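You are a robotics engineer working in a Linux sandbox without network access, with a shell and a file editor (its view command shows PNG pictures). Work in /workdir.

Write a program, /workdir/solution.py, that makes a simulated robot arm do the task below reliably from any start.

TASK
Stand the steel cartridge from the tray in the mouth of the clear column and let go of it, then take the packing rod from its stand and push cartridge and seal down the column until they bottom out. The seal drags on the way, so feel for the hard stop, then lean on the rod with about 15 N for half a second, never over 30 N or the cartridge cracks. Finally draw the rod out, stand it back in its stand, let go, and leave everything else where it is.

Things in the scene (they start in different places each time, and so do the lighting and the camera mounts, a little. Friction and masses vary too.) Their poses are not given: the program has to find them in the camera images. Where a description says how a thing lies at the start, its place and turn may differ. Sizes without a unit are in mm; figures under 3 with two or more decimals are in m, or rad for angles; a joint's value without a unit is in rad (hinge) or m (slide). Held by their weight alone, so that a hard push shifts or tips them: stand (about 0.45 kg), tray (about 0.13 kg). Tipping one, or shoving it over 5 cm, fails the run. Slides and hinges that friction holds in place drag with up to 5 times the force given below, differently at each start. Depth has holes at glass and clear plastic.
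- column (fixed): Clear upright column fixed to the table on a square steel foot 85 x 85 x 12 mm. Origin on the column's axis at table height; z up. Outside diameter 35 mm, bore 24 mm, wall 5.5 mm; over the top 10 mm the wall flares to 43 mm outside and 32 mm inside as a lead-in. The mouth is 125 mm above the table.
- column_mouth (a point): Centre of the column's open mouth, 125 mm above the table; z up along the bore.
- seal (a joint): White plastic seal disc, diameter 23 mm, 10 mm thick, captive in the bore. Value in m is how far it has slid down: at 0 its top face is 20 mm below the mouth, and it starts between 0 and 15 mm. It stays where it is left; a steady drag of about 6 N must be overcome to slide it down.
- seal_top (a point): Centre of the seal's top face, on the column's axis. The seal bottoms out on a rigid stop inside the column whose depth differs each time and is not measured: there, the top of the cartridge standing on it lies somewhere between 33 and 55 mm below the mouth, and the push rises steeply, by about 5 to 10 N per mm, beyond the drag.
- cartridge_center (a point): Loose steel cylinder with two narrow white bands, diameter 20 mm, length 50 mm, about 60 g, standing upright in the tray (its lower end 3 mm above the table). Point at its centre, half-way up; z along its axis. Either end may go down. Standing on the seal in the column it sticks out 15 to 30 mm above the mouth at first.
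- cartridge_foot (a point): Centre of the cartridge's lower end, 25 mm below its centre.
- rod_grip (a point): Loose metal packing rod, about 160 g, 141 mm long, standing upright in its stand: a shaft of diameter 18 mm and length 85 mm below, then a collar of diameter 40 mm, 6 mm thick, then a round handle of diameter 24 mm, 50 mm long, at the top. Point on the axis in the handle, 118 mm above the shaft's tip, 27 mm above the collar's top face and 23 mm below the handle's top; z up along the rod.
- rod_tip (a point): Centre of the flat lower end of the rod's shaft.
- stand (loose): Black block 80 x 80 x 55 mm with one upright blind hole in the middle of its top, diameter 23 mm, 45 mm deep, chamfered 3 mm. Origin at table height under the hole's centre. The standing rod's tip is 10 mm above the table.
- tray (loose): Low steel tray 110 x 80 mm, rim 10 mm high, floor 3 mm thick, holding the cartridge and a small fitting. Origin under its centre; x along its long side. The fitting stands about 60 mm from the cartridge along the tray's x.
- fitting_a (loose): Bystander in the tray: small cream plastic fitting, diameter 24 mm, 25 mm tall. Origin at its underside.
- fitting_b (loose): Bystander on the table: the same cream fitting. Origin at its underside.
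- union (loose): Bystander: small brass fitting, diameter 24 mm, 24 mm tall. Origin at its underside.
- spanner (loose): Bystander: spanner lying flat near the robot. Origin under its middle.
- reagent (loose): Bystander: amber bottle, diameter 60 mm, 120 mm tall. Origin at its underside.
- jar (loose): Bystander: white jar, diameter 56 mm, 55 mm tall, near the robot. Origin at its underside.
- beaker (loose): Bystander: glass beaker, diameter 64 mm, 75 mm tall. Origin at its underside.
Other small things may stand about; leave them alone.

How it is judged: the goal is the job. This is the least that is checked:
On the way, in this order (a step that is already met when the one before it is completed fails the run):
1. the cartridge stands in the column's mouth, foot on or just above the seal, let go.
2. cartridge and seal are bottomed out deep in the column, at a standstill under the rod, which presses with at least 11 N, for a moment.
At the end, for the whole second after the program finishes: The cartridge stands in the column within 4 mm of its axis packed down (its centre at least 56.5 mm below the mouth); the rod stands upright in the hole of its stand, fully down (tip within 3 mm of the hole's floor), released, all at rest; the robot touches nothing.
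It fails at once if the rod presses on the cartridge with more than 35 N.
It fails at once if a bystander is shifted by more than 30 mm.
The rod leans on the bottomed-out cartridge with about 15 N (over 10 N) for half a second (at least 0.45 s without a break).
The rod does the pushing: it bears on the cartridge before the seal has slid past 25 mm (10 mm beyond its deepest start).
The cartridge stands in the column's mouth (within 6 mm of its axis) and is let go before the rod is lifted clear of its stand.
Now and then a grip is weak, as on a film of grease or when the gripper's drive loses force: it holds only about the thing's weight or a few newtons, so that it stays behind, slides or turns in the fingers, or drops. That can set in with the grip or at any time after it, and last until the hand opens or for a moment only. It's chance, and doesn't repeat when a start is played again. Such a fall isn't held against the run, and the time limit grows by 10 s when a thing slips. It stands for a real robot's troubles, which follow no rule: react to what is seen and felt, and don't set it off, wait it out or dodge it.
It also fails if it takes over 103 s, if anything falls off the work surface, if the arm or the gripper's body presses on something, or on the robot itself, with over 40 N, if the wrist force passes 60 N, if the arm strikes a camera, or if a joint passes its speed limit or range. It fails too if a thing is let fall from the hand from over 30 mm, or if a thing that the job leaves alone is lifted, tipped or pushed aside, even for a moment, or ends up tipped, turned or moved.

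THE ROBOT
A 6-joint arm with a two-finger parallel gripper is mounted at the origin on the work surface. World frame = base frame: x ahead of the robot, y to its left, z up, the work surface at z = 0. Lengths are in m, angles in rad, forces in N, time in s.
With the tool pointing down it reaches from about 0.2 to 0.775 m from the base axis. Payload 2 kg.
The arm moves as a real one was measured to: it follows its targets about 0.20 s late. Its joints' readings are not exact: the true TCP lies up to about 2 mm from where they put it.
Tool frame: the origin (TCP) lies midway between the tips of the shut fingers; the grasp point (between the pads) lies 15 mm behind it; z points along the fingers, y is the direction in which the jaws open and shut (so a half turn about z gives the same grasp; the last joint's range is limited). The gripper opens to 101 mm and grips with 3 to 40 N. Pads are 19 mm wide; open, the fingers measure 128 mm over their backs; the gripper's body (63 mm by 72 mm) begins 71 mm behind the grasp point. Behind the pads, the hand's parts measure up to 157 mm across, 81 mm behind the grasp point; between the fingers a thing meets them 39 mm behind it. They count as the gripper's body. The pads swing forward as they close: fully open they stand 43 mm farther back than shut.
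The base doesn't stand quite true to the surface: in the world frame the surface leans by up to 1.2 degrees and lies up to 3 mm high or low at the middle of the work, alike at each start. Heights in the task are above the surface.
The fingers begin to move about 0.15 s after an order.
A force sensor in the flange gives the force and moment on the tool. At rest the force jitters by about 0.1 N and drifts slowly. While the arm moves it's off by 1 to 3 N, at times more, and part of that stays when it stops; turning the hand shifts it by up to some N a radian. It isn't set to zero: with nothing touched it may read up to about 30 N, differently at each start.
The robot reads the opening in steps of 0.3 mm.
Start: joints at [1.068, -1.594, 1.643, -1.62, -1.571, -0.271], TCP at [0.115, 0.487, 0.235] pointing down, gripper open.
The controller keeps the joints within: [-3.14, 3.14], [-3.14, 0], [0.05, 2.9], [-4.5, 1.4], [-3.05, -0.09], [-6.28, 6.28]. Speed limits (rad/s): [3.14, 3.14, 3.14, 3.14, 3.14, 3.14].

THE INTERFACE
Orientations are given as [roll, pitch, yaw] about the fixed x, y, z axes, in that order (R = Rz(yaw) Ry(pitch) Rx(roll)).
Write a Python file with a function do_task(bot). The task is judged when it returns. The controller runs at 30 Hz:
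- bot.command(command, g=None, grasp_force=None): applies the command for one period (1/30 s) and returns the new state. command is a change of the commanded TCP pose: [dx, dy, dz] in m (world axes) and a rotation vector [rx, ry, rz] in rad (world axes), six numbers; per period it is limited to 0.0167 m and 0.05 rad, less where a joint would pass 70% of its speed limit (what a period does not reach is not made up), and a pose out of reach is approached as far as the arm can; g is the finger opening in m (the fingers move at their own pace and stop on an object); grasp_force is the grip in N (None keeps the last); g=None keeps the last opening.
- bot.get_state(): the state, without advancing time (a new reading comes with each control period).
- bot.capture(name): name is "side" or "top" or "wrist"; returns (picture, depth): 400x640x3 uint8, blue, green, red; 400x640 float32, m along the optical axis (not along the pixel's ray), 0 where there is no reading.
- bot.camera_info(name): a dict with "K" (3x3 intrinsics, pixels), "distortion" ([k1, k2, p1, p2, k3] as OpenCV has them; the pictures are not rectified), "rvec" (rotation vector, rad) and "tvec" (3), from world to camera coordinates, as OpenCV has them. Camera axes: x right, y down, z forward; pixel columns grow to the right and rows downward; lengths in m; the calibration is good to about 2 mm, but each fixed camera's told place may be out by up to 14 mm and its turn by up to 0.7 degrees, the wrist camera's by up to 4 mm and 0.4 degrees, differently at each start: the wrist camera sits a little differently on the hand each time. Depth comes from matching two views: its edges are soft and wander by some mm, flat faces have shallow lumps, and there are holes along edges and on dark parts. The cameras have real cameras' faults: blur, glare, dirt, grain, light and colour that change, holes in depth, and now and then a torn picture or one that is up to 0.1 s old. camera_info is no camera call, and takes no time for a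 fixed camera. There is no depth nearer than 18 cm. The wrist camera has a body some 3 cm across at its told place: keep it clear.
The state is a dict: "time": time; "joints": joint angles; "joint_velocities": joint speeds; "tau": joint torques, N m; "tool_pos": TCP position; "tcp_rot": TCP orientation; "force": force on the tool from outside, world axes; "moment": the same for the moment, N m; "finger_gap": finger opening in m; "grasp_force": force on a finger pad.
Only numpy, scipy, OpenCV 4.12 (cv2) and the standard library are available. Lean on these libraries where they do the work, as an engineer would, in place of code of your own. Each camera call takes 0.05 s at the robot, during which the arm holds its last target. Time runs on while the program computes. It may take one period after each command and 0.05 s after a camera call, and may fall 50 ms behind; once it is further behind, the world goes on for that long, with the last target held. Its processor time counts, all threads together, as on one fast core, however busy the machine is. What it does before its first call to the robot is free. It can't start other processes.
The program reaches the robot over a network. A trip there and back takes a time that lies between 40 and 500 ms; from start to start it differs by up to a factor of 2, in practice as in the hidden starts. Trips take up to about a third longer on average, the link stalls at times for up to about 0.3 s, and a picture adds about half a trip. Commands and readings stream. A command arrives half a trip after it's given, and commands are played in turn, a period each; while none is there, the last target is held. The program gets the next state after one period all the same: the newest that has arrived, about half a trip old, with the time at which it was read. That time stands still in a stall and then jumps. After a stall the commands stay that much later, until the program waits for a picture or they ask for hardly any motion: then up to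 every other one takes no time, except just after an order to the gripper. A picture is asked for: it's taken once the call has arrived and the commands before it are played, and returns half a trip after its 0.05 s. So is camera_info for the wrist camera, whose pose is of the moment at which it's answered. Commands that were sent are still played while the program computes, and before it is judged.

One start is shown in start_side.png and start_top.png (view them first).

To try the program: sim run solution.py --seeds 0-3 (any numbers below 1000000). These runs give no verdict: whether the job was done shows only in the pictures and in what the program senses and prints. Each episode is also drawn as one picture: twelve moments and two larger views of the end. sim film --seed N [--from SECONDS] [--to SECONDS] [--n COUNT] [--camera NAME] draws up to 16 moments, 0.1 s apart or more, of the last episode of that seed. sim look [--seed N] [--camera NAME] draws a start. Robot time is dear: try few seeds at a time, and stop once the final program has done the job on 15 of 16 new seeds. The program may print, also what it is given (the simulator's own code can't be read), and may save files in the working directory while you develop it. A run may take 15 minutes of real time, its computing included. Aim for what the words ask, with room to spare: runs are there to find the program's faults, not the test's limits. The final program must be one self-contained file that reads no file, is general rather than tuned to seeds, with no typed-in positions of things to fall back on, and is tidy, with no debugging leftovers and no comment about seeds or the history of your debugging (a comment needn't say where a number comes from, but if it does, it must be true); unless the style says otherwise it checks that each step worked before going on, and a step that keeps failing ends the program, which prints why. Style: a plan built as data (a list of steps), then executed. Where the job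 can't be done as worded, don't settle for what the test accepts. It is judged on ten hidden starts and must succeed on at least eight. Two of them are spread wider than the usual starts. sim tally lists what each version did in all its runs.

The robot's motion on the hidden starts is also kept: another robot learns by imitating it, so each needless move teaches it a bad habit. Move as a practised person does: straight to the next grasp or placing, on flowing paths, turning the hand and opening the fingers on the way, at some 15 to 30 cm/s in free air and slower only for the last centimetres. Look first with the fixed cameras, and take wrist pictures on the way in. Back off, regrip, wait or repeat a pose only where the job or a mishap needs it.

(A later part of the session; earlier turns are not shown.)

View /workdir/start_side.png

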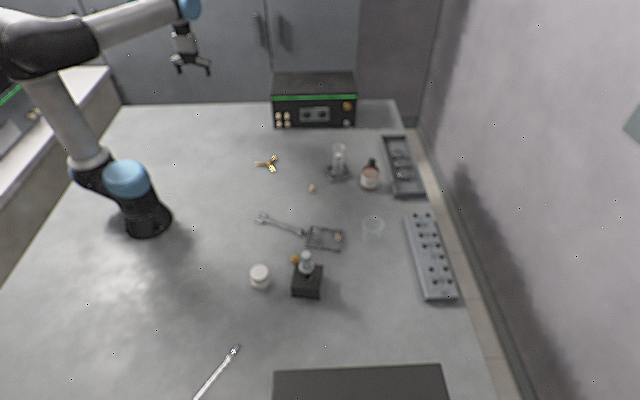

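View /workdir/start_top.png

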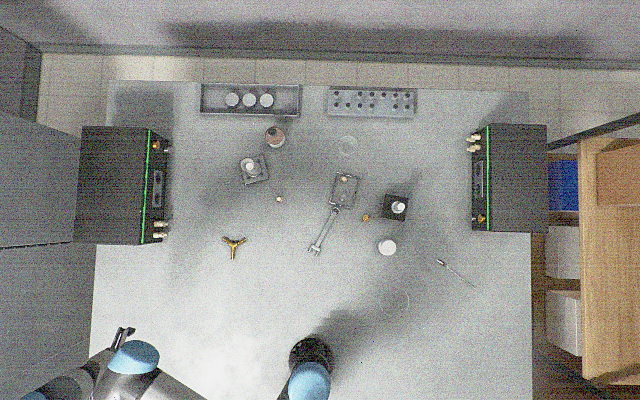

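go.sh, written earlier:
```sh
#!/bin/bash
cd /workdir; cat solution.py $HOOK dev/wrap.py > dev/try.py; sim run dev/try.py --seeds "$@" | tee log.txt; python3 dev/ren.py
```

```bash
cd /workdir; cat > solution.py <<'E'
"""Stand a cartridge in a column, pack it down with a rod, and put the rod back.

The job is the list PLAN at the end of this file; do_task executes it. Geometry is in
metres in the table frame: the base frame, tilted so that the work surface is z = 0.
"""
from collections import deque
from dataclasses import dataclass
from itertools import product
from typing import Callable, NamedTuple, Optional

import cv2
import numpy as np
from scipy import ndimage
from scipy.optimize import least_squares
from scipy.spatial.transform import Rotation, Slerp

DT = 1 / 30
UP = np.array([0.0, 0.0, 1.0])
LAG = 0.35  # s from a command to the reading that shows it

# Speeds in m/s; turning in rad/s; braking in m/s^2.
TRAVEL, APPROACH, INSERT, PUSH, TOUCH, CREEP = 0.28, 0.15, 0.07, 0.03, 0.015, 0.0033
TURN, BRAKING = 1.2, 0.3

# The fixtures and the hand.
MOUTH_HEIGHT, MOUTH_RADIUS, TUBE_RADIUS, TUBE_BASE = 0.125, 0.0215, 0.0175, 0.018
SEAL_DEPTHS = (0.020, 0.035)  # of the seal's top below the mouth, at the start
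STOP_DEPTHS = (0.033, 0.055)  # of the cartridge's top below the mouth, bottomed out
STOP_STIFFNESS = 9000.0       # N/m
STAND_HEIGHT, HOLE_DEPTH, TRAY_FLOOR = 0.055, 0.045, 0.003
HALF_PAD = 0.0095

# Forces in N.
LEAN_FORCE, BLOCKED_FORCE, FORCE_LIMIT = 15.0, 7.0, 28.0
LEAN_TIME = 0.6
TRIES = 5


class Mishap(Exception):
    """A step did not work, and may be tried again."""


class Slipped(Mishap):
    """The thing is no longer in the hand."""


class Weakened(Mishap):
    """The pads have lost their force while the thing is still over the place it came from."""


# ---------------------------------------------------------------- geometry

def unit(v):
    return v / np.linalg.norm(v, axis=-1, keepdims=True)


def flat_distance(a, b):
    return np.linalg.norm((a - b)[..., :2], axis=-1)


def at_height(point, z):
    return np.array([point[0], point[1], z])


def turn_onto(source, target):
    """The shortest rotation that takes one direction to another."""
    return Rotation.align_vectors([target], [source])[0]


def all_round(turn):
    """An orientation, and the same turned in steps about the vertical."""
    return list(Rotation.from_rotvec(np.outer(np.arange(32) * np.pi / 16, UP)) * turn)


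class Pose(NamedTuple):
    p: np.ndarray
    r: Rotation

    def apply(self, points):
        return points @ self.r.as_matrix().T + self.p

    def inv(self):
        return Pose(-self.r.inv().apply(self.p), self.r.inv())

    def of(self, other):
        return Pose(self.apply(other.p), self.r * other.r)

    def moved(self, shift):
        return Pose(self.p + shift, self.r)

    def pointing(self, direction):
        """The same pose, tilted so that its z axis has the given direction."""
        return Pose(self.p, turn_onto(self.r.apply(UP), direction) * self.r)


class Axis(NamedTuple):
    """Where a round thing is: the centre of its lower end and the direction to its top."""
    foot: np.ndarray
    up: np.ndarray

    def at(self, length):
        return self.foot + length * self.up

    def carried_by(self, pose):
        return Axis(pose.apply(self.foot), pose.r.apply(self.up))

    @property
    def upright(self):
        return self.up[2] > 0.9


@dataclass(frozen=True)
class Thing:
    """A loose thing made of coaxial cylinders (from, to, radius), listed from its foot."""
    name: str
    parts: tuple
    force: float         # of the grip
    grip: float          # distance of the fingertips from the foot when it is picked up standing
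    lying_grips: tuple   # distances from the foot at which it may be picked up lying
    lying_slopes: tuple  # of its axis at rest on a flat surface

    @property
    def length(self):
        return self.parts[-1][1]

    @property
    def width(self):
        return 2 * self.parts[-1][2]

    @property
    def opening(self):
        return self.width + 0.025

    def distance(self, points, axis):
        """Signed distance of points from the surface."""
        along = (points - axis.foot) @ axis.up
        across = np.linalg.norm(points - axis.foot - np.outer(along, axis.up), axis=1)
        gaps = [np.c_[across - r, abs(along - (a + b) / 2) - (b - a) / 2] for a, b, r in self.parts]
        return np.min([np.hypot(*np.maximum(g, 0).T) + np.minimum(g.max(1), 0) for g in gaps], axis=0)

    def surface(self, axes):
        """Sample points and their normals on the sides and upper faces, for each of the axes."""
        rings, inner = [], 0.0
        for a, b, r in reversed(self.parts):
            rings += [(z, r, 0) for z in np.linspace(a + 0.002, b - 0.002, int((b - a) / 0.009) + 1)]
            rings += [(b, radius, 1) for radius in np.arange(r - 0.002, inner, -0.003)]
            inner = r
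        angles = np.linspace(0, 2 * np.pi, 12, endpoint=False)
        z, r, face = (np.repeat(column, len(angles))[:, None] for column in np.transpose(rings))
        angles = np.tile(angles, len(rings))[:, None]
        foot, up = (np.array(column)[:, None] for column in zip(*axes))
        side = unit(np.cross(up, [0.48, 0.6, 0.64]))
        outward = np.cos(angles) * side + np.sin(angles) * np.cross(up, side)
        return foot + z * up + r * outward, np.where(face, up, outward)


CARTRIDGE = Thing("cartridge", ((0, 0.05, 0.01),), force=25.0, grip=0.037,
                  lying_grips=(0.034, 0.040, 0.029), lying_slopes=(0.0,))
ROD = Thing("rod", ((0, 0.085, 0.009), (0.085, 0.091, 0.02), (0.091, 0.141, 0.012)), force=40.0,
            grip=0.103, lying_grips=(0.118, 0.128), lying_slopes=(0.13, -0.16))


class Grid(NamedTuple):
    """A raster over the work surface."""
    corner: np.ndarray
    cell: float
    shape: tuple

    def cells(self, points):
        index = ((points[..., :2] - self.corner) / self.cell).astype(int)
        return tuple(np.clip(index[..., k], 0, self.shape[k] - 1) for k in (0, 1))

    def place(self, cell):
        return np.append(self.corner + (np.array(cell) + 0.5) * self.cell, 0)

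    def ring(self, inner, outer):
        n = int(outer / self.cell) + 1
        radius = np.hypot(*np.mgrid[-n:n + 1, -n:n + 1]) * self.cell
        return np.uint8((radius >= inner) & (radius <= outer))

    def count(self, points, inner, outer):
        """How many of the points lie in a ring round each cell."""
        counts = np.zeros(self.shape, np.float32)
        np.add.at(counts, self.cells(points), 1)
        return cv2.filter2D(counts, -1, np.float32(self.ring(inner, outer)))

    def heights(self, points, floor=0.0):
        heights = np.full(self.shape, floor, np.float32)
        np.maximum.at(heights, self.cells(points), points[:, 2])
        return heights

    def paint(self, raster, place, radius, value):
        row, column = self.cells(place)
        return cv2.circle(raster, (int(column), int(row)), round(radius / self.cell), float(value), -1)


TABLE = Grid(np.array([-0.2, -0.8]), 0.004, (300, 400))


# ---------------------------------------------------------------- seeing

class Lens:
    """A camera's intrinsics, with the ray of every pixel."""

    def __init__(self, info):
        self.matrix, self.distortion = info["K"], info["distortion"]
        pixels = np.mgrid[:640, :400].T.reshape(-1, 1, 2).astype(np.float32)
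        rays = cv2.undistortPoints(pixels, self.matrix, self.distortion).reshape(400, 640, 2)
        self.rays = np.dstack([rays, np.ones((400, 640), np.float32)])

    def project(self, points):
        """Pixel rows and columns of points in the camera frame."""
        xy = points[..., :2] / np.maximum(points[..., 2:], 1e-3)
        r2 = np.minimum((xy ** 2).sum(-1, keepdims=True), 2.0)
        k1, k2, _, _, k3 = self.distortion
        uv = xy * (1 + r2 * (k1 + r2 * (k2 + r2 * k3))) * np.diag(self.matrix)[:2] + self.matrix[:2, 2]
        return np.array([uv[..., 1], uv[..., 0]])


class View:
    """A depth picture and the pose it was taken from."""

    def __init__(self, depth, lens, pose):
        self.depth, self.lens, self.pose = depth, lens, pose
        self.rays = lens.rays @ pose.r.as_matrix().T.astype(np.float32)
        self.cloud = self.rays * depth[..., None] + pose.p.astype(np.float32)

    def points(self, stride=1):
        return self.cloud[::stride, ::stride][self.depth[::stride, ::stride] > 0].astype(float)

    def points_beyond_fingers(self):
        near = cv2.morphologyEx(np.uint8(self.depth < 0.21), cv2.MORPH_OPEN, np.ones((3, 3)))
        beyond = (cv2.dilate(near, np.ones((11, 11))) == 0) & (self.depth > 0)
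        return self.cloud[::2, ::2][beyond[::2, ::2]].astype(float)

    def holes_at(self, height):
        """Where the rays of the larger depth holes cross a height."""
        rays = self.rays[ndimage.binary_opening(self.depth == 0) & (self.rays[..., 2] < -0.3)]
        return self.pose.p + rays * (height - self.pose.p[2]) / rays[:, 2:]

    def floor_at(self, place):
        return fit_surface(self.points(6)) @ at_height(place, 1)


def told_pose(info):
    return Pose(np.ravel(info["tvec"]), Rotation.from_rotvec(np.ravel(info["rvec"]))).inv()


def fit_surface(points):
    """The work surface as z = c . (x, y, 1), from the points within the arm's reach."""
    reach = np.hypot(*points[:, :2].T)
    points = points[(reach > 0.15) & (reach < 0.8) & (abs(points[:, 2]) < 0.04)]
    if len(points) < 200:
        raise Mishap("the work surface is not in view")
    terms = np.c_[points[:, :2], np.ones(len(points))]
    plane = np.array([0, 0, np.median(points[:, 2])])
    for tolerance in (0.025, 0.012, 0.006, 0.003):
        near = abs(points[:, 2] - terms @ plane) < tolerance
        plane = np.linalg.lstsq(terms[near], points[near, 2], rcond=None)[0]
    return plane


def surface_frame(plane):
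    return Pose(plane[2] * UP, turn_onto(UP, unit(np.r_[-plane[:2], 1])))


def correct_mount(depth, lens, mount, gap):
    """Shift the wrist camera's told mount until the wide open fingertips fit their outline."""
    fingers = cv2.morphologyEx(np.uint8(depth < 0.2), cv2.MORPH_OPEN, np.ones((5, 5)))
    inside = cv2.distanceTransform(fingers, cv2.DIST_L2, 0) - cv2.distanceTransform(1 - fingers, cv2.DIST_L2, 0)
    x, y, z = HALF_PAD, gap / 2 + 0.0005, -0.0435
    edges = np.vstack([np.linspace([x, y + 0.012, z], [x, y + 0.006, z], 15),
                       np.linspace([x - 0.002, y, z], [0.002 - x, y, z], 20),
                       np.linspace([-x, y, z - 0.002], [-x, y, z - 0.010], 5)])
    edges = np.vstack([edges, edges * [1, -1, 1]])
    swelling = 2.8  # pixels by which the depth overdraws an outline

    def misfit(shift_mm):
        pixels = lens.project(mount.moved(shift_mm / 1000).inv().apply(edges))
        return ndimage.map_coordinates(inside, pixels, output=float, order=1, mode="nearest") - swelling

    fit = least_squares(misfit, least_squares(misfit, np.zeros(3)).x, loss="soft_l1")
    if np.linalg.norm(fit.x) > 12 or np.median(abs(fit.fun)) > 3:
        raise Mishap("the fingers do not show clearly in the wrist camera")
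    return mount.moved(fit.x / 1000)


def spot_things(view):
    """Rough places of cartridge, column and rod in the top view: each is a core in a surround."""
    points = view.points()
    points = points[np.hypot(*points[:, :2].T) < 0.88]

    def band(low, high):
        return points[(points[:, 2] > low) & (points[:, 2] < high)]

    signatures = {  # core points, their radius and usual number; surround points and their ring
        "cartridge": (band(0.036, 0.065), 0.011, 22, band(-0.01, 0.016), (0.020, 0.036)),
        "column": (view.holes_at(0.115), 0.023, 100, band(0.007, 0.02), (0.024, 0.042)),
        "rod": (band(0.125, 0.17), 0.014, 50, band(0.04, 0.07), (0.026, 0.038)),
    }
    places = {}
    for name, (core, radius, usual, surround, ring) in signatures.items():
        share = TABLE.count(surround, *ring) / (TABLE.count(points, *ring) + 1)
        score = ndimage.gaussian_filter(np.minimum(TABLE.count(core, 0, radius) / usual, 1) * share ** 2, 0.7)
        if score.max() < 0.25:
            raise Mishap(f"the {name} does not show in the top camera")
        places[name] = TABLE.place(ndimage.maximum_position(score))
    return places


def spot_changes(before, now):
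    """Places where something low has appeared in a fixed camera's view, the largest first."""
    valid = (before.depth > 0) & (now.depth > 0)
    risen = ndimage.uniform_filter(np.where(valid, now.cloud[..., 2] - before.cloud[..., 2], 0), 3)
    arm = ndimage.binary_dilation((now.depth > 0) & (now.cloud[..., 2] > 0.16), iterations=5)
    labels, _ = ndimage.label((risen > 0.009) & valid & ~arm)
    sizes = np.bincount(labels.ravel())[1:]
    places = [np.median(now.cloud[labels == k + 1], axis=0) for k in np.argsort(-sizes)[:8] if sizes[k] >= 25]
    return [place.astype(float) for place in places if 0.15 < np.hypot(*place[:2]) < 0.9 and place[2] > 0.005]


def evidence(view, thing, axes):
    """For each axis, the shares of the thing's facing surface that the view confirms and refutes."""
    points, normals = thing.surface(axes)
    facing = np.maximum((unit(view.pose.p - points) * normals).sum(-1), 0)
    seen = view.pose.inv().apply(points)
    depth = ndimage.map_coordinates(view.depth, view.lens.project(seen), order=0)
    beyond = depth - seen[..., 2]
    weight = np.sqrt(facing) * (depth > 0) / np.sqrt(facing).sum(1, keepdims=True)
    agrees = np.exp(-(beyond * np.maximum(facing, 0.4) / 0.003) ** 2)
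    return (weight * agrees).sum(1), (weight * (1 - agrees) * (beyond > 0)).sum(1)


def refine(points, thing, guess):
    """Fit the thing to the points near a guess of its axis."""
    across = np.linalg.svd(guess.up[None])[2][1:]
    pivot = 0.7 * thing.length

    def axis(x):
        up = unit(guess.up + x[3:] @ across / 100)
        return Axis(guess.at(pivot) + x[:3] / 1000 - pivot * up, up)

    x = np.zeros(5)
    for reach, scale in ((0.006, 2.0), (0.003, 1.0)):
        near = points[abs(thing.distance(points, axis(x))) < reach]
        near = near[::len(near) // 500 + 1]
        x = least_squares(lambda x: np.r_[thing.distance(near, axis(x)) * 1000, 0.3 * x], x,
                          loss="soft_l1", f_scale=scale, ftol=1e-3, max_nfev=15).x
    return axis(x)


def best_match(view, points, thing, guesses, least, sunk=-np.inf):
    """The best of the guesses, refined, if at least that share of it is confirmed; else None.

    Points less than `sunk` above a guess's foot are taken to belong to what it stands in.
    """
    if not guesses:
        return None
    confirmed, refuted = evidence(view, thing, guesses)
    for k in np.argsort(refuted - confirmed)[:3]:
        axis = refine(points[points[:, 2] > guesses[k].foot[2] + sunk], thing, guesses[k])
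        (yes,), (no,) = evidence(view, thing, [axis])
        if yes > least and no < 0.3 * yes:
            return axis
    return None


def find_loose(view, thing, near):
    """The thing's axis, standing or lying close to a rough place, or None."""
    floor = view.floor_at(near)
    points = view.points_beyond_fingers()
    points = points[(flat_distance(points, near) < thing.length + 0.03) & (points[:, 2] > floor + 0.006)]
    seeds = points[flat_distance(points, near) < 0.03 + thing.length / 4]
    seeds = seeds[np.unique(np.round(seeds / 0.004), axis=0, return_index=True)[1]]

    tops = seeds[seeds[:, 2] > floor + thing.length - 0.005]
    guesses = [Axis(top - thing.length * UP, UP) for top in tops[::len(tops) // 300 + 1]]
    axis = best_match(view, points, thing, guesses, 0.5, sunk=0.4 * thing.length)
    if axis:
        return axis

    start, end, radius = max(thing.parts, key=lambda part: part[2])
    ridges = seeds[seeds[:, 2] > floor + 1.7 * radius]
    ridges = ridges[np.argsort(flat_distance(ridges, near))[:240]]
    ups = [unit(np.array([np.cos(heading), np.sin(heading), slope]))
           for heading in np.arange(32) * np.pi / 16 for slope in thing.lying_slopes]
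    guesses = [Axis(ridge - radius * UP - (start + end) / 2 * up, up)
               for ridge in ridges[::len(ridges) // 60 + 1] for up in ups]
    return best_match(view, points, thing, guesses, 0.5)


def find_held(view, thing, hand, hold):
    """The thing's axis in the tool frame, where it may have slid or turned, or None."""
    points = hand.inv().apply(view.points(2))
    fingers = (points[:, 2] < 0.002) & (abs(points[:, 1]) > thing.width / 2 - 0.003)
    points = hand.apply(points[~fingers & (np.linalg.norm(points, axis=1) < thing.length)])
    hands = [hand.of(Pose(np.zeros(3), Rotation.from_rotvec([0, angle, 0]))) for angle in np.arange(-9, 10) / 10]
    guesses = [Axis(hold.at(slide), hold.up).carried_by(turned)
               for turned in hands for slide in np.arange(-12, 9) * 0.003]
    axis = best_match(view, points, thing, guesses, 0.2)
    return axis and axis.carried_by(hand.inv())


def find_column(view, near):
    """The centre of the column's mouth, from the outline of the hole it leaves in the depth."""
    floor = view.floor_at(near)
    holes = cv2.morphologyEx(np.uint8(view.depth == 0), cv2.MORPH_OPEN, np.ones((3, 3)))
    in_front = np.uint8((view.depth > 0) & (view.cloud[..., 2] > floor + MOUTH_HEIGHT + 0.005))
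    behind = np.uint8((view.depth > 0) & (view.cloud[..., 2] < floor + 0.07))
    outline = holes & cv2.dilate(behind, np.ones((3, 3))) & (1 - cv2.dilate(in_front, np.ones((11, 11))))
    rays = view.rays[outline > 0][::2].astype(float)
    heights = np.append(np.linspace(TUBE_BASE, MOUTH_HEIGHT - 0.01, 30), MOUTH_HEIGHT) + floor
    radii = np.append(np.full(30, TUBE_RADIUS), MOUTH_RADIUS) - 0.0006  # the hole falls a little short
    crossings = view.pose.p[:2] + (rays[:, :2] / rays[:, 2:])[:, None] * (heights - view.pose.p[2])[:, None]

    def misfit(xy_mm, crossings):
        return 1000 * (np.linalg.norm(crossings - xy_mm / 1000, axis=2) - radii).min(1)

    xy = near[:2] * 1000
    for reach, scale in ((25, 3.0), (3, 0.5)):
        close = crossings[misfit(xy, crossings) < reach]
        if len(close) < 40:
            raise Mishap("the column does not show in the wrist camera")
        xy = least_squares(misfit, xy, args=(close,), loss="cauchy", f_scale=scale, ftol=1e-4).x
    if np.sum(abs(misfit(xy, close)) < 1) < 60:
        raise Mishap("the column's outline does not fit")
    return np.append(xy / 1000, floor + MOUTH_HEIGHT)


def level_in_column(view, mouth, low, high):
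    """Height of the face seen on the column's axis between two heights above the mouth, or None."""
    points = view.points(2)
    heights = points[flat_distance(points, mouth) < 0.008, 2]
    heights = heights[(heights > mouth[2] + low) & (heights < mouth[2] + high)]
    return np.median(heights) if len(heights) > 15 else None


# ---------------------------------------------------------------- planning

def mirrored_boxes(boxes, spacing):
    """Points that fill boxes (lowest corner, highest corner) and their mirror images in y."""
    half = np.vstack([np.mgrid[tuple(slice(a, b, 1j * (int((b - a) / spacing) + 2)) for a, b in zip(*box))]
                      .reshape(3, -1).T for box in boxes])
    return np.vstack([half, half * [1, -1, 1]])


def hand_points(gap):
    """The fingers, knuckles, body, wrist and camera, in the tool frame."""
    side = gap / 2
    return mirrored_boxes([((-HALF_PAD, side, -0.035), (HALF_PAD, side + 0.014, 0)),
                           ((-0.018, side, -0.085), (0.018, side + 0.035, -0.040)),
                           ((-0.036, 0, -0.125), (0.036, 0.079, -0.088)),
                           ((-0.045, 0, -0.380), (0.045, 0.045, -0.140)),
                           ((0.050, 0, -0.190), (0.118, 0.025, -0.152))], 0.025)


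def closing_points(width, gap):
    """The room that the fingers sweep as they close from a gap on a width, in the tool frame."""
    return mirrored_boxes([((-HALF_PAD, width / 2 + 0.002, -0.012), (HALF_PAD, width / 2 + 0.016, 0)),
                           ((-HALF_PAD, gap / 2, -0.035), (HALF_PAD, gap / 2 + 0.014, -0.003)),
                           ((-0.018, gap / 2, -0.060), (0.018, gap / 2 + 0.035, -0.040))], 0.006)


def within_reach(pose):
    """Whether the arm takes a tool pose without stretching or folding fully."""
    tool, offset, link, shoulder = 0.333, 0.133, 0.100, 0.163 * UP
    pointing = pose.r.apply(UP)
    wrist = pose.p - tool * pointing
    if np.hypot(*wrist[:2]) < 0.2:
        return False
    heading = np.arctan2(wrist[1], wrist[0]) - np.arcsin(offset / np.hypot(*wrist[:2]))
    sideways = np.array([-np.sin(heading), np.cos(heading), 0])
    forearm_end = wrist - offset * sideways - link * unit(np.cross(pointing, sideways))
    return abs(pointing @ sideways) < 0.9 and 0.25 < np.linalg.norm(forearm_end - shoulder) < 0.805


def lying_grasps(thing, axis):
    """Poses that take a lying thing slantwise, so that the hand can stand it up, with their drawbacks."""
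    ends = [axis, Axis(axis.at(thing.length), -axis.up)] if len(thing.parts) == 1 else [axis]
    for end, tilt, side in product(ends, (0.78, 0.55, 0.32), (1, -1)):
        jaws = unit(np.cross(UP, end.up))
        pointing = -np.sin(tilt) * end.up - np.cos(tilt) * np.cross(end.up, jaws)
        turn = Rotation.from_matrix(np.c_[np.cross(side * jaws, pointing), side * jaws, pointing])
        for (rank, grip), depth in product(enumerate(thing.lying_grips), (0.010, 0.004, 0.0, -0.003, -0.006)):
            overlap = depth * np.cos(tilt) + HALF_PAD * np.sin(tilt)  # of the pads' corner beyond the axis
            if overlap > 0:
                drawback = 6 * (0.78 - tilt) + 0.5 * rank + 100 * (0.010 - depth) + 1500 * max(0.005 - overlap, 0)
                yield Pose(end.at(grip) + depth * pointing, turn), drawback


class Heights:
    """A height map that prices nearness to it."""

    def __init__(self, grid, heights, margins):
        self.grid = grid
        self.levels = [(cv2.dilate(heights, grid.ring(0, beside)) + above, price) for beside, above, price in margins]

    def cost(self, points):
        """The price of each set of points (the last index but one)."""
        cells = self.grid.cells(points)
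        return sum(price * np.sqrt((heights[cells] > points[..., 2]).sum(-1)) for heights, price in self.levels)


class Obstacles:
    """What stands on the table, from the top camera; glass counts as beaker-high."""
    MARGINS = ((0.004, 0.003, 20.0), (0.014, 0.010, 3.0), (0.030, 0.018, 0.4))  # beside, above, price

    def __init__(self, view, places):
        smooth = View(cv2.medianBlur(view.depth, 3), view.lens, view.pose)
        points = np.vstack([smooth.points(), view.holes_at(0.075)])
        self.fixed = TABLE.heights(points[(points[:, 2] > 0.008) & (points[:, 2] < 0.2)])
        TABLE.paint(self.fixed, places["column"], MOUTH_RADIUS, MOUTH_HEIGHT)
        TABLE.paint(self.fixed, places["rod"], 0.032, STAND_HEIGHT)
        TABLE.paint(self.fixed, places["cartridge"], 0.020, 0.0)
        self.shift = np.zeros(3)  # from the top camera's idea of a place to the wrist camera's
        self.heights = None

    def update(self, standing):
        """Add the loose things to the map, from their axes."""
        heights = self.fixed
        for thing, axis in standing.items():
            top, radius = axis.at(thing.length), max(part[2] for part in thing.parts)
            heights = np.maximum(heights, TABLE.paint(np.zeros_like(heights), top - self.shift, radius, top[2]))
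        self.heights = Heights(TABLE._replace(corner=TABLE.corner + self.shift[:2]), heights, self.MARGINS)

    def route(self, start, goal, load):
        """The shortest clear way for the points of a load between two poses, as poses to pass."""
        turn = Slerp([0, 1], Rotation.concatenate([start.r, goal.r]))
        shares = np.linspace(0, 1, 21)[1:-1]
        turned = load @ turn(shares).as_matrix().transpose(0, 2, 1)

        def along(share, z):
            return at_height(start.p + share * (goal.p - start.p), z)

        def cost(corners):
            knots, levels = zip((0, start.p[2]), *corners, (1, goal.p[2]))
            path = np.array([along(*sample) for sample in zip(shares, np.interp(shares, knots, levels))])
            length = np.linalg.norm(np.diff([along(*knot) for knot in zip(knots, levels)], axis=0), axis=1).sum()
            return length + 0.1 * self.heights.cost(turned + path[:, None]).sum()

        tops = max(start.p[2], goal.p[2]) + np.array([0, 0.02, 0.05, 0.1])
        spans = ((0.5, 0.5), (0.3, 0.7), (0.3, 1), (0, 0.7), (0, 1))
        corners = min([[]] + [[(share, top) for share in span] for top in tops for span in spans], key=cost)
        return [Pose(along(share, z), turn(share)) for share, z in corners] + [goal]


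def slowing(*stages):
    """The highest speed from which each (distance ahead, speed there) can be kept."""
    return min(np.sqrt(speed ** 2 + 2 * BRAKING * max(ahead, 0)) for ahead, speed in stages)


# ---------------------------------------------------------------- moving

class Arm:
    """Streams commands and keeps the commanded pose and the readings, in the table frame."""

    def __init__(self, bot):
        self.bot = bot
        self.forces = deque(maxlen=3)
        self.time, self.stalled = -1.0, 0
        self.opening = self.grip = None
        self.holding = None
        self.lifted_from = None  # the hand's pose while the held thing was last supported
        self.set_frame(Pose(np.zeros(3), Rotation.identity()))

    def set_frame(self, frame):
        self.frame = frame
        self.read(self.bot.get_state())
        self.target = self.pose

    def read(self, state):
        world = Pose(np.array(state["tool_pos"]), Rotation.from_euler("xyz", state["tcp_rot"]))
        self.pose = self.frame.inv().of(world)
        # Periods that the link has stood still, run down again as the late commands catch up.
        self.stalled = self.stalled + 1 if state["time"] <= self.time else max(self.stalled - 1, 0)
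        self.time, self.gap, self.pad_force = state["time"], state["finger_gap"], state["grasp_force"]
        self.last_joint = state["joints"][-1]
        self.forces.append(self.frame.r.inv().apply(state["force"]))

    @property
    def force(self):
        return np.mean(self.forces, axis=0)

    def step(self, target=None):
        """Command one period, and watch the grip."""
        target = target or self.target
        change = self.frame.r.apply([target.p - self.target.p, (target.r * self.target.r.inv()).as_rotvec()])
        self.target = target
        self.read(self.bot.command(change.ravel(), g=self.opening, grasp_force=self.grip))
        thing = self.holding
        if thing and self.gap < thing.width - 0.007:
            self.holding = self.lifted_from = None
            raise Slipped(f"the {thing.name} slipped out of the hand")
        if self.lifted_from and flat_distance(self.lifted_from.p, target.p) > 0.01:
            self.lifted_from = None
        if self.lifted_from and self.pad_force < 0.5 * thing.force:
            place, self.lifted_from = self.lifted_from, None
            raise Weakened(f"the grip on the {thing.name} gave way", place)

    def wait(self, done, seconds):
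        for _ in range(round(seconds / DT)):
            if done():
                return True
            self.step()
        return done()

    def settle(self):
        """Wait for the arm to catch up with its target."""
        def arrived():
            return (np.linalg.norm(self.pose.p - self.target.p) < 0.0015
                    and (self.pose.r * self.target.r.inv()).magnitude() < 0.006)

        if not self.wait(arrived, 2.0):
            self.target = self.pose
            raise Mishap("the arm did not reach its target")

    def move(self, *legs):
        """Pass through (pose, speed) legs in one motion, with rounded corners and soft ends."""
        poses, times = [self.target], [0.0]
        for pose, speed in legs:
            times.append(times[-1] + max(np.linalg.norm(pose.p - poses[-1].p) / speed,
                                         (pose.r * poses[-1].r.inv()).magnitude() / TURN, 1e-4))
            poses.append(pose)
        clock = np.clip(np.arange(-5, times[-1] / DT + 7) * DT, 0, times[-1])
        path = np.column_stack([clock] + [np.interp(clock, times, c) for c in zip(*(pose.p for pose in poses))])
        window = np.hanning(15)[1:-1]
        path = ndimage.convolve1d(path, window / window.sum(), axis=0, mode="nearest")
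        turns = Slerp(times, Rotation.concatenate([pose.r for pose in poses]))(np.clip(path[:, 0], 0, times[-1]))
        for point, turn in zip(path[:, 1:], turns):
            stride = point - self.target.p
            try:
                self.step(Pose(point, turn))
            except (Slipped, Weakened):
                self.coast(stride)
                raise

    def coast(self, stride):
        """Come softly to rest from a motion of one stride per period."""
        for share in (0.75, 0.5, 0.3, 0.1):
            self.step(self.target.moved(share * stride))

    def lower(self, goal, aligned, pace, zero):
        """Sink to a pose at pace(z), yielding the push that is felt each period.

        The hand is in line with the goal from the height `aligned` on, and gives way to side forces.
        """
        start, speed, given = self.target, 0.0, np.zeros(3)
        turn = Slerp([0, 1], Rotation.concatenate([start.r, goal.r]))
        z = start.p[2]
        while z > goal.p[2]:
            speed = min(speed + 0.8 * DT, slowing((0, pace(z)), (z - goal.p[2], 0.003)))
            if not (self.stalled > 1 and speed <= TOUCH):
                z = max(z - speed * DT, goal.p[2])
            share = np.clip((start.p[2] - z) / max(start.p[2] - aligned, 1e-4), 0, 1)
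            share = share ** 2 * (3 - 2 * share)
            sideways = at_height(self.force - zero, 0)
            size = np.linalg.norm(sideways)
            if size > 5:
                given += sideways / size * min((size - 5) * 0.0004, 0.004) * DT
            self.step(Pose(at_height(start.p + share * (goal.p - start.p) + given, z), turn(share)))
            yield (self.force - zero)[2]

    def back_off(self):
        """Take back what has been commanded beyond where the hand is held up."""
        rise = max(self.pose.p[2] - self.target.p[2], 0)
        for _ in range(3):
            self.step(self.target.moved(rise / 3 * UP))

    def close_on(self, thing):
        self.opening, self.grip = 0.0, thing.force
        self.wait(lambda: self.pad_force > 0.7 * thing.force or self.gap < thing.width / 2, 1.2)
        if abs(self.gap - thing.width) > 0.005:
            self.open_from(thing)
            raise Mishap(f"the fingers missed the {thing.name}")
        self.holding, self.lifted_from = thing, self.target

    def open_from(self, thing):
        self.holding = self.lifted_from = None
        self.opening = max(self.gap + 0.008, thing.opening)
        if not self.wait(lambda: self.gap > thing.width + 0.004 and self.pad_force < 1, 2.0):
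            raise Mishap("the fingers did not open")


# ---------------------------------------------------------------- the job

class Job:
    """What is known of the scene, and the actions that the plan is made of."""

    def __init__(self, bot):
        self.bot, self.arm = bot, Arm(bot)
        self.lenses, self.first_views = {}, {}
        self.mount = self.obstacles = self.home = None
        self.rough = {}     # places by name, from the top camera
        self.resting = {}   # axes of the things that are out of the hand, as far as they are known
        self.taken_from = None
        self.hold = None    # axis of the held thing in the tool frame
        self.mouth = None   # centre of the column's mouth
        self.hole = None    # centre of the floor of the stand's hole
        self.packed = None  # height of the cartridge's top when bottomed out

    # -- keeping track

    def note(self, thing, axis):
        """Record where a thing rests; None if it is in the hand or lost."""
        self.resting.pop(thing, None)
        if axis:
            self.resting[thing] = axis
        self.obstacles.update(self.resting)

    def column_mouth(self):
        return self.rough["column"] + self.obstacles.shift + MOUTH_HEIGHT * UP if self.mouth is None else self.mouth

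    def held_foot(self):
        return self.arm.target.apply(self.hold.foot)

    def in_column(self, axis):
        mouth = self.column_mouth()
        return axis.upright and flat_distance(axis.foot, mouth) < 0.015 and 0.03 < axis.foot[2] < mouth[2] - 0.012

    def in_stand(self, axis):
        return axis.upright and flat_distance(axis.foot, self.hole) < 0.008 and axis.foot[2] < self.hole[2] + 0.003

    def note_slip(self, thing):
        """A thing that slipped over the place it came from, or over a bore, is looked for there first."""
        foot, mouth = self.arm.pose.apply(self.hold.foot), self.column_mouth()
        if thing is CARTRIDGE:
            bores = [mouth - SEAL_DEPTHS[0] * UP]
        else:
            bores = [self.hole, at_height(mouth, self.packed or mouth[2] - STOP_DEPTHS[0])]
        places = [self.taken_from] + [Axis(bore, UP) for bore in bores]
        self.note(thing, next((axis for axis in places if flat_distance(axis.foot, foot) < 0.025), None))

    # -- looking

    def look(self):
        self.arm.settle()
        depth = self.bot.capture("wrist")[1]
        self.arm.read(self.bot.get_state())
        return View(depth, self.lenses["wrist"], self.arm.pose.of(self.mount))

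    def check_hold(self, view):
        thing = self.arm.holding
        hold = find_held(view, thing, self.arm.pose, self.hold)
        if hold is None:
            raise Mishap(f"the {thing.name} does not show between the fingers")
        self.hold = hold

    def likely_places(self, thing):
        """Where the thing's highest point may be: where it was left, then where the fixed cameras see news."""
        if thing in self.resting:
            axis = self.resting[thing]
            yield axis.at(thing.length) if axis.upright else axis.at(thing.length / 2)
        for retreat in (False, True):
            if retreat:
                self.travel(self.home)
                self.arm.settle()
            for name, first in self.first_views.items():
                now = View(self.bot.capture(name)[1], first.lens, first.pose)
                shift = self.obstacles.shift if name == "top" else 0
                places = [place + shift for place in spot_changes(first, now)]
                yield from [place for place in places if flat_distance(place, self.column_mouth()) > 0.025][:2]

    def find(self, thing):
        """Go to where the wrist camera sees the thing, on the way to grasping it. Returns the view."""
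        self.arm.opening = thing.opening
        for top in self.likely_places(thing):
            stands = top[2] > thing.length - 0.01
            grasp = top - (thing.length - thing.grip) * UP if stands else at_height(top, 0.17)
            rise = top[2] + 0.05 - grasp[2] if stands else 0.0
            down = self.arm.target.pointing(-UP).r
            hover = self.choose([(Pose(grasp, turn), 0) for turn in all_round(down)], thing.opening, rise)
            self.travel(hover.moved(rise * UP))
            view = self.look()
            axis = find_loose(view, thing, top)
            if axis:
                self.register(thing, axis)
                return view
        raise Mishap(f"the {thing.name} is nowhere to be seen")

    def register(self, thing, axis):
        """Take in a wrist camera's sighting; the first also shows how far the top camera is out."""
        if axis.up[2] > (0.998 if thing is ROD else 0.98):
            axis = Axis(axis.at(thing.length) - thing.length * UP, UP)
        if not self.obstacles.shift.any():
            self.obstacles.shift = at_height(axis.foot - self.rough[thing.name], 0)
            self.resting = {other: Axis(old.foot + self.obstacles.shift, UP) for other, old in self.resting.items()}
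        if thing is ROD and self.hole is None:
            self.hole = axis.foot
        self.note(thing, axis)

    # -- getting about

    def choose(self, options, gap, rise):
        """Of (pose, drawback) options, a reachable one that is clear and needs little turning."""
        arm, hand = self.arm, hand_points(gap)

        def cost(option):
            pose, drawback = option
            turn = pose.r * arm.target.r.inv()
            swing = np.arctan2(pose.p[1], pose.p[0]) - np.arctan2(arm.target.p[1], arm.target.p[0])
            winding = arm.last_joint + swing - turn.as_rotvec()[2]
            points = pose.apply(hand)
            beside = points[flat_distance(points, pose.p) > 0.055]
            return drawback + 0.7 * turn.magnitude() + abs(winding) + self.obstacles.heights.cost(beside)

        for pose, _ in sorted(options, key=cost):
            if within_reach(pose) and within_reach(pose.moved(rise * UP)):
                return pose
        raise Mishap("the place is out of reach")

    def way_out(self):
        """How far to rise straight before the hand and its load may move sideways."""
        hand = self.arm.target.p
        if not self.arm.holding:
            tops = [axis.at(thing.length) for thing, axis in self.resting.items()]
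            levels = [top[2] + 0.025 for top in tops if flat_distance(top, hand) < 0.04]
            return max(levels + [0.06, hand[2]]) - hand[2]
        foot = self.held_foot()
        rims = [self.column_mouth()] + ([] if self.hole is None else [self.hole + HOLE_DEPTH * UP])
        levels = [rim[2] + 0.03 for rim in rims if flat_distance(rim, foot) < 0.02]
        return max(levels + [0.045, foot[2]]) - foot[2]

    def travel(self, goal, *last_legs):
        """Go to a pose, and on through any last legs, in one motion."""
        arm, thing = self.arm, self.arm.holding
        load = hand_points(thing.width if thing else arm.opening)
        if thing:
            load = np.vstack([load, thing.surface([self.hold])[0][0, ::5]])
        start = arm.target.moved(self.way_out() * UP)
        way = self.obstacles.route(start, goal, load)
        arm.move((start, APPROACH), *((pose, TRAVEL) for pose in way), *last_legs)

    def standing(self, foot, turn):
        """The hand's pose, nearest to a turn, that stands the held thing upright at a point."""
        turn = turn_onto(turn.apply(self.hold.up), UP) * turn
        return Pose(foot - turn.apply(self.hold.foot), turn)

    def placing(self, foot, rise):
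        """The best of the hand's poses that stand the held thing at a point."""
        turns = all_round(self.standing(foot, self.arm.target.r).r)
        options = [(Pose(foot - turn.apply(self.hold.foot), turn), 0) for turn in turns]
        return self.choose(options, self.arm.holding.opening, rise)

    def carry_over(self, foot, rise):
        """Bring the held thing over the point where it is to stand, and look at both with the hand upright."""
        self.travel(self.placing(foot, rise).moved(rise * UP).pointing(-UP))
        view = self.look()
        self.check_hold(view)
        return view

    def line_up(self, foot):
        """The pose that stands the held thing at a point; if it is far off line, first move over it."""
        arm = self.arm
        goal = self.standing(foot, arm.target.r)
        rise = arm.target.p[2] - goal.p[2]
        if (goal.r * arm.target.r.inv()).magnitude() > 0.08 or flat_distance(goal.p, arm.target.p) > 0.012:
            goal = self.placing(foot, rise)
            arm.move((goal.moved(rise * UP), APPROACH))
            arm.settle()
        return goal

    def insert(self, goal, rim):
        """Lower the held thing into a bore, to a pose or until it is blocked. Returns its foot's height."""
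        arm = self.arm
        entry = goal.p[2] + rim - goal.apply(self.hold.foot)[2] + 0.006
        speed = INSERT if self.hold.up[2] < -0.97 else TOUCH

        def pace(z):
            return slowing((0, APPROACH), (z - entry, speed), (z - goal.p[2] - 0.002, TOUCH))

        if any(push > BLOCKED_FORCE for push in arm.lower(goal, entry, pace, arm.force)):
            arm.back_off()
        arm.wait(lambda: arm.pose.p[2] < arm.target.p[2] + 0.001, 0.8)
        return arm.pose.apply(self.hold.foot)[2]

    # -- grasping

    def grasp(self, thing, view):
        """Close on a thing that has just been seen."""
        arm, axis = self.arm, self.resting[thing]
        if axis.upright:
            turns = all_round(arm.target.r)
            options = [(Pose(axis.at(thing.grip), turn).pointing(-axis.up), 2 * bool(k)) for k, turn in enumerate(turns)]
        else:
            options = list(lying_grasps(thing, axis))
        points = view.points_beyond_fingers()
        points = points[flat_distance(points, options[0][0].p) < 0.1]
        grid = Grid(options[0][0].p[:2] - 0.105, 0.0015, (140, 140))
        heights = grid.heights(points[thing.distance(points, axis) > 0.005], view.floor_at(axis.foot))
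        beside = Heights(grid, heights, ((0, 0, 4.0), (0.002, 0.002, 1.0), (0.006, 0, 0.3)))
        gaps = (thing.opening, thing.width + 0.012)
        sweeps = [closing_points(thing.width, gap) for gap in gaps]

        def crowding(pose):
            return [beside.cost(pose.apply(sweep)) + rank for rank, sweep in enumerate(sweeps)]

        options = sorted(((pose, drawback + min(crowding(pose))) for pose, drawback in options), key=lambda o: o[1])
        grasp = self.choose(options[:90], thing.opening, 0.05)
        arm.opening = gaps[np.argmin(crowding(grasp))]
        last_legs = (grasp.moved(0.01 * UP), APPROACH), (grasp, INSERT)
        if axis.upright:
            arm.move((Pose(axis.at(thing.length + 0.02), grasp.r), APPROACH), *last_legs)
        else:
            self.travel(grasp.moved(0.07 * UP), *last_legs)
            arm.settle()
        arm.close_on(thing)
        self.hold, self.taken_from = axis.carried_by(grasp.inv()), axis
        self.note(thing, None)

    def put_back(self, place):
        """Set a thing that is weakly held down again, at the pose it was lifted from."""
        arm, thing = self.arm, self.arm.holding
        if arm.target.p[2] > place.p[2] + 0.02:
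            arm.settle()
            if any(push > 4 for push in arm.lower(place, place.p[2] + 0.01, lambda z: PUSH, arm.force)):
                arm.back_off()
        self.note(thing, self.taken_from)
        arm.open_from(thing)

    # -- pushing

    def push_down(self, level, zero):
        """Push briskly as far as the stop cannot be. `level` is the hand's pose with the rod's tip at the mouth.

        Returns the seal's drag.
        """
        arm = self.arm
        touch = level.p[2] + self.resting[CARTRIDGE].at(CARTRIDGE.length)[2] - self.mouth[2]
        goal = level.moved((0.0025 - STOP_DEPTHS[0]) * UP)
        pushes, early = [], 0.0

        def pace(z):
            return slowing((0, APPROACH), (z - touch - 0.004, PUSH), (z - goal.p[2] - early, CREEP))

        for push in arm.lower(goal, touch + 0.006, pace, zero):
            if push > FORCE_LIMIT:
                arm.back_off()
                raise Mishap("the rod is held up short of the stop")
            if not pushes and push > 4:
                early = max(arm.pose.p[2] - touch - 0.002, 0)  # the rod has slid out of the fingers by this much
            if pushes or push > 4:
                pushes.append(push)
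            if arm.target.p[2] < goal.p[2] + early:
                break
        return np.median(pushes) if pushes else 0.0

    def feel_stop(self, drag, zero):
        """Creep on until the push rises above the drag, then ease off to about the leaning force."""
        arm = self.arm
        rise = min(max(drag + 2.5, 12.0), FORCE_LIMIT)
        speed = np.clip((FORCE_LIMIT - 3 - rise) / (STOP_STIFFNESS * LAG), 0.001, CREEP)
        collar = self.mouth[2] - STOP_DEPTHS[1] + ROD.parts[1][1]  # the rod may slide until its collar meets the fingers
        goal = Pose(at_height(arm.target.p, collar - 0.005), arm.target.r)
        if not any(push > rise for push in arm.lower(goal, arm.target.p[2], lambda z: speed, zero)):
            raise Mishap("no hard stop was felt")
        excess = speed * LAG + (rise - LEAN_FORCE) / STOP_STIFFNESS
        arm.step(arm.target.moved(min(excess, 0.0012) * UP))

    def lean(self, zero):
        """Hold the leaning force at a standstill. Returns the highest push, or None if it does not hold."""
        arm = self.arm
        pushes, heights = [], []
        periods = round(LEAN_TIME / DT)
        for period in range(round(4 / DT)):
            push = (arm.force - zero)[2]
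            if not arm.stalled:
                pushes.append(push)
                heights.append(arm.pose.p[2])
            if len(pushes) > periods and max(abs(np.subtract(pushes[-periods:], LEAN_FORCE))) < 3:
                return max(pushes) if np.ptp(heights[-periods:]) < 0.0005 else None
            if push < LEAN_FORCE / 2:
                return None
            waiting = arm.stalled or period * DT < LAG
            arm.step(arm.target.moved(0 if waiting else np.clip((push - LEAN_FORCE) * 0.00015, -0.002, 0.002) * DT * UP))
        return None

    # -- the steps

    def survey(self, _):
        """Find the work surface and the things in the fixed cameras, and true the wrist camera."""
        arm = self.arm
        arm.set_frame(Pose(np.zeros(3), Rotation.identity()))
        views, planes = {}, {}
        for name in ("top", "side", "wrist"):
            depth, info = self.bot.capture(name)[1], self.bot.camera_info(name)
            self.lenses[name], pose = Lens(info), told_pose(info)
            if name == "wrist":
                self.mount = correct_mount(depth, self.lenses[name], arm.pose.inv().of(pose), arm.gap)
                pose = arm.pose.of(self.mount)
            views[name] = View(depth, self.lenses[name], pose)
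            planes[name] = fit_surface(views[name].points(4))
        slope = np.average([plane[:2] for plane in planes.values()], axis=0, weights=[1, 1, 2])
        height = planes["wrist"] @ at_height(arm.pose.p, 1) - slope @ arm.pose.p[:2]
        arm.set_frame(surface_frame(np.append(slope, height)))
        self.home = arm.pose
        for name in ("top", "side"):
            levelled = surface_frame(planes[name]).inv().of(views[name].pose)
            self.first_views[name] = View(views[name].depth, self.lenses[name], levelled)
        self.rough = spot_things(self.first_views["top"])
        self.obstacles = Obstacles(self.first_views["top"], self.rough)
        self.note(CARTRIDGE, Axis(self.rough["cartridge"] + TRAY_FLOOR * UP, UP))
        self.note(ROD, Axis(self.rough["rod"] + (STAND_HEIGHT - HOLE_DEPTH) * UP, UP))

    def pick(self, thing):
        self.grasp(thing, self.find(thing))

    def seat(self, thing):
        """Stand the cartridge on the seal and let go."""
        mouth = self.column_mouth()
        view = self.carry_over(mouth - SEAL_DEPTHS[0] * UP, SEAL_DEPTHS[0] + 0.04)
        self.mouth = find_column(view, mouth)
        seal = level_in_column(view, self.mouth, -SEAL_DEPTHS[1] - 0.01, 0.004 - SEAL_DEPTHS[0])
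        seat = at_height(self.mouth, seal or self.mouth[2] - SEAL_DEPTHS[1])
        goal = self.line_up(seat)
        fingertips = goal.apply(np.array([[HALF_PAD, 0, 0], [-HALF_PAD, 0, 0]]))[:, 2].min()
        goal = goal.moved(max(self.mouth[2] + 0.001 - fingertips, 0) * UP)
        if self.insert(goal, self.mouth[2]) > self.mouth[2] - 0.014:
            raise Mishap("the cartridge did not go into the column")
        self.note(thing, Axis(seat, UP))
        self.arm.open_from(thing)

    def pack(self, thing):
        """Push the cartridge down to the hard stop and lean on it."""
        arm = self.arm
        if self.hold.up[2] > -0.97:  # held slantwise after a fall: the stand rights it
            self.stow(thing)
            self.pick(thing)
        self.mouth = self.column_mouth()
        if self.in_column(self.hold.carried_by(arm.target)):
            self.travel(arm.target.moved(self.way_out() * UP))
        top = self.resting[CARTRIDGE].at(CARTRIDGE.length)[2]
        view = self.carry_over(self.mouth, max(top - self.mouth[2], 0) + 0.025)
        self.mouth = find_column(view, self.mouth)
        top = level_in_column(view, self.mouth, -STOP_DEPTHS[1], 0.036) or top
        self.note(CARTRIDGE, Axis(at_height(self.mouth, top - CARTRIDGE.length), UP))
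        level, zero = self.line_up(self.mouth), arm.force
        drag = self.push_down(level, zero)
        self.note(CARTRIDGE, Axis(self.mouth - (STOP_DEPTHS[0] + CARTRIDGE.length) * UP, UP))
        for _ in range(TRIES):
            self.feel_stop(drag, zero)
            peak = self.lean(zero)
            print("DRAG", round(drag, 1), "peak", peak, "depth", round(1000 * (level.p[2] - arm.pose.p[2]), 1))
            if peak and peak > drag + 4:
                self.packed = self.held_foot()[2]
                self.taken_from, arm.lifted_from = self.hold.carried_by(arm.pose), arm.pose
                return
            drag += 1.5
        arm.back_off()
        raise Mishap("the cartridge does not hold still under the rod")

    def stow(self, thing):
        """Stand the rod in its stand and let go."""
        self.carry_over(self.hole, HOLE_DEPTH + 0.025)
        goal = self.line_up(self.hole + 0.0007 * UP)
        if self.insert(goal, self.hole[2] + HOLE_DEPTH) > self.hole[2] + 0.015:
            raise Mishap("the rod did not go into its stand")
        self.note(thing, Axis(self.hole, UP))
        self.arm.open_from(thing)

    def withdraw(self, thing):
        """Take the hand away, and see that the rod stands in its stand."""
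        self.find(thing)
        if not self.in_stand(self.resting[thing]):
            self.pick(thing)
            self.stow(thing)
            raise Mishap("the rod was not fully down in its stand")

    # -- executing

    def perform(self, step):
        """Do a step, first taking up again any thing that it needs and that has left the hand."""
        thing, arm = step.thing, self.arm
        try:
            try:
                if step.in_hand and not arm.holding:
                    view = self.find(thing)
                    if step.done_if and step.done_if(self, self.resting[thing]):
                        return
                    self.grasp(thing, view)
                step.action(self, thing)
            except Weakened as weakness:
                message, place = weakness.args
                self.put_back(place)
                raise Mishap(message) from None
        except Slipped:
            self.note_slip(thing)
            raise


class Step(NamedTuple):
    title: str
    action: Callable
    thing: Optional[Thing] = None
    in_hand: bool = False               # the step starts with the thing in the hand
    done_if: Optional[Callable] = None  # the step is done if the thing has slipped to such a place


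PLAN = [
    Step("look over the table", Job.survey),
    Step("pick up the cartridge", Job.pick, CARTRIDGE),
    Step("stand the cartridge in the column", Job.seat, CARTRIDGE, in_hand=True, done_if=Job.in_column),
    Step("pick up the rod", Job.pick, ROD),
    Step("pack the cartridge down", Job.pack, ROD, in_hand=True),
    Step("stand the rod in its stand", Job.stow, ROD, in_hand=True, done_if=Job.in_stand),
    Step("withdraw", Job.withdraw, ROD),
]


def do_task(bot):
    job = Job(bot)
    for step in PLAN:
        for _ in range(TRIES):
            try:
                job.perform(step)
                break
            except Mishap as mishap:
                print(f"{job.arm.time:5.1f} s  {step.title}: {mishap}")
        else:
            print(f"Stopped: could not {step.title} in {TRIES} tries.")
            return
    print(f"{job.arm.time:5.1f} s  done")
E
sed -i 's/j.survey()/j.survey(None)/' dev/off.py; OMP_NUM_THREADS=1 python3 dev/off.py | tail -3; dev/go.sh 2-7;  python3 dev/pl.py 2 3 4
```

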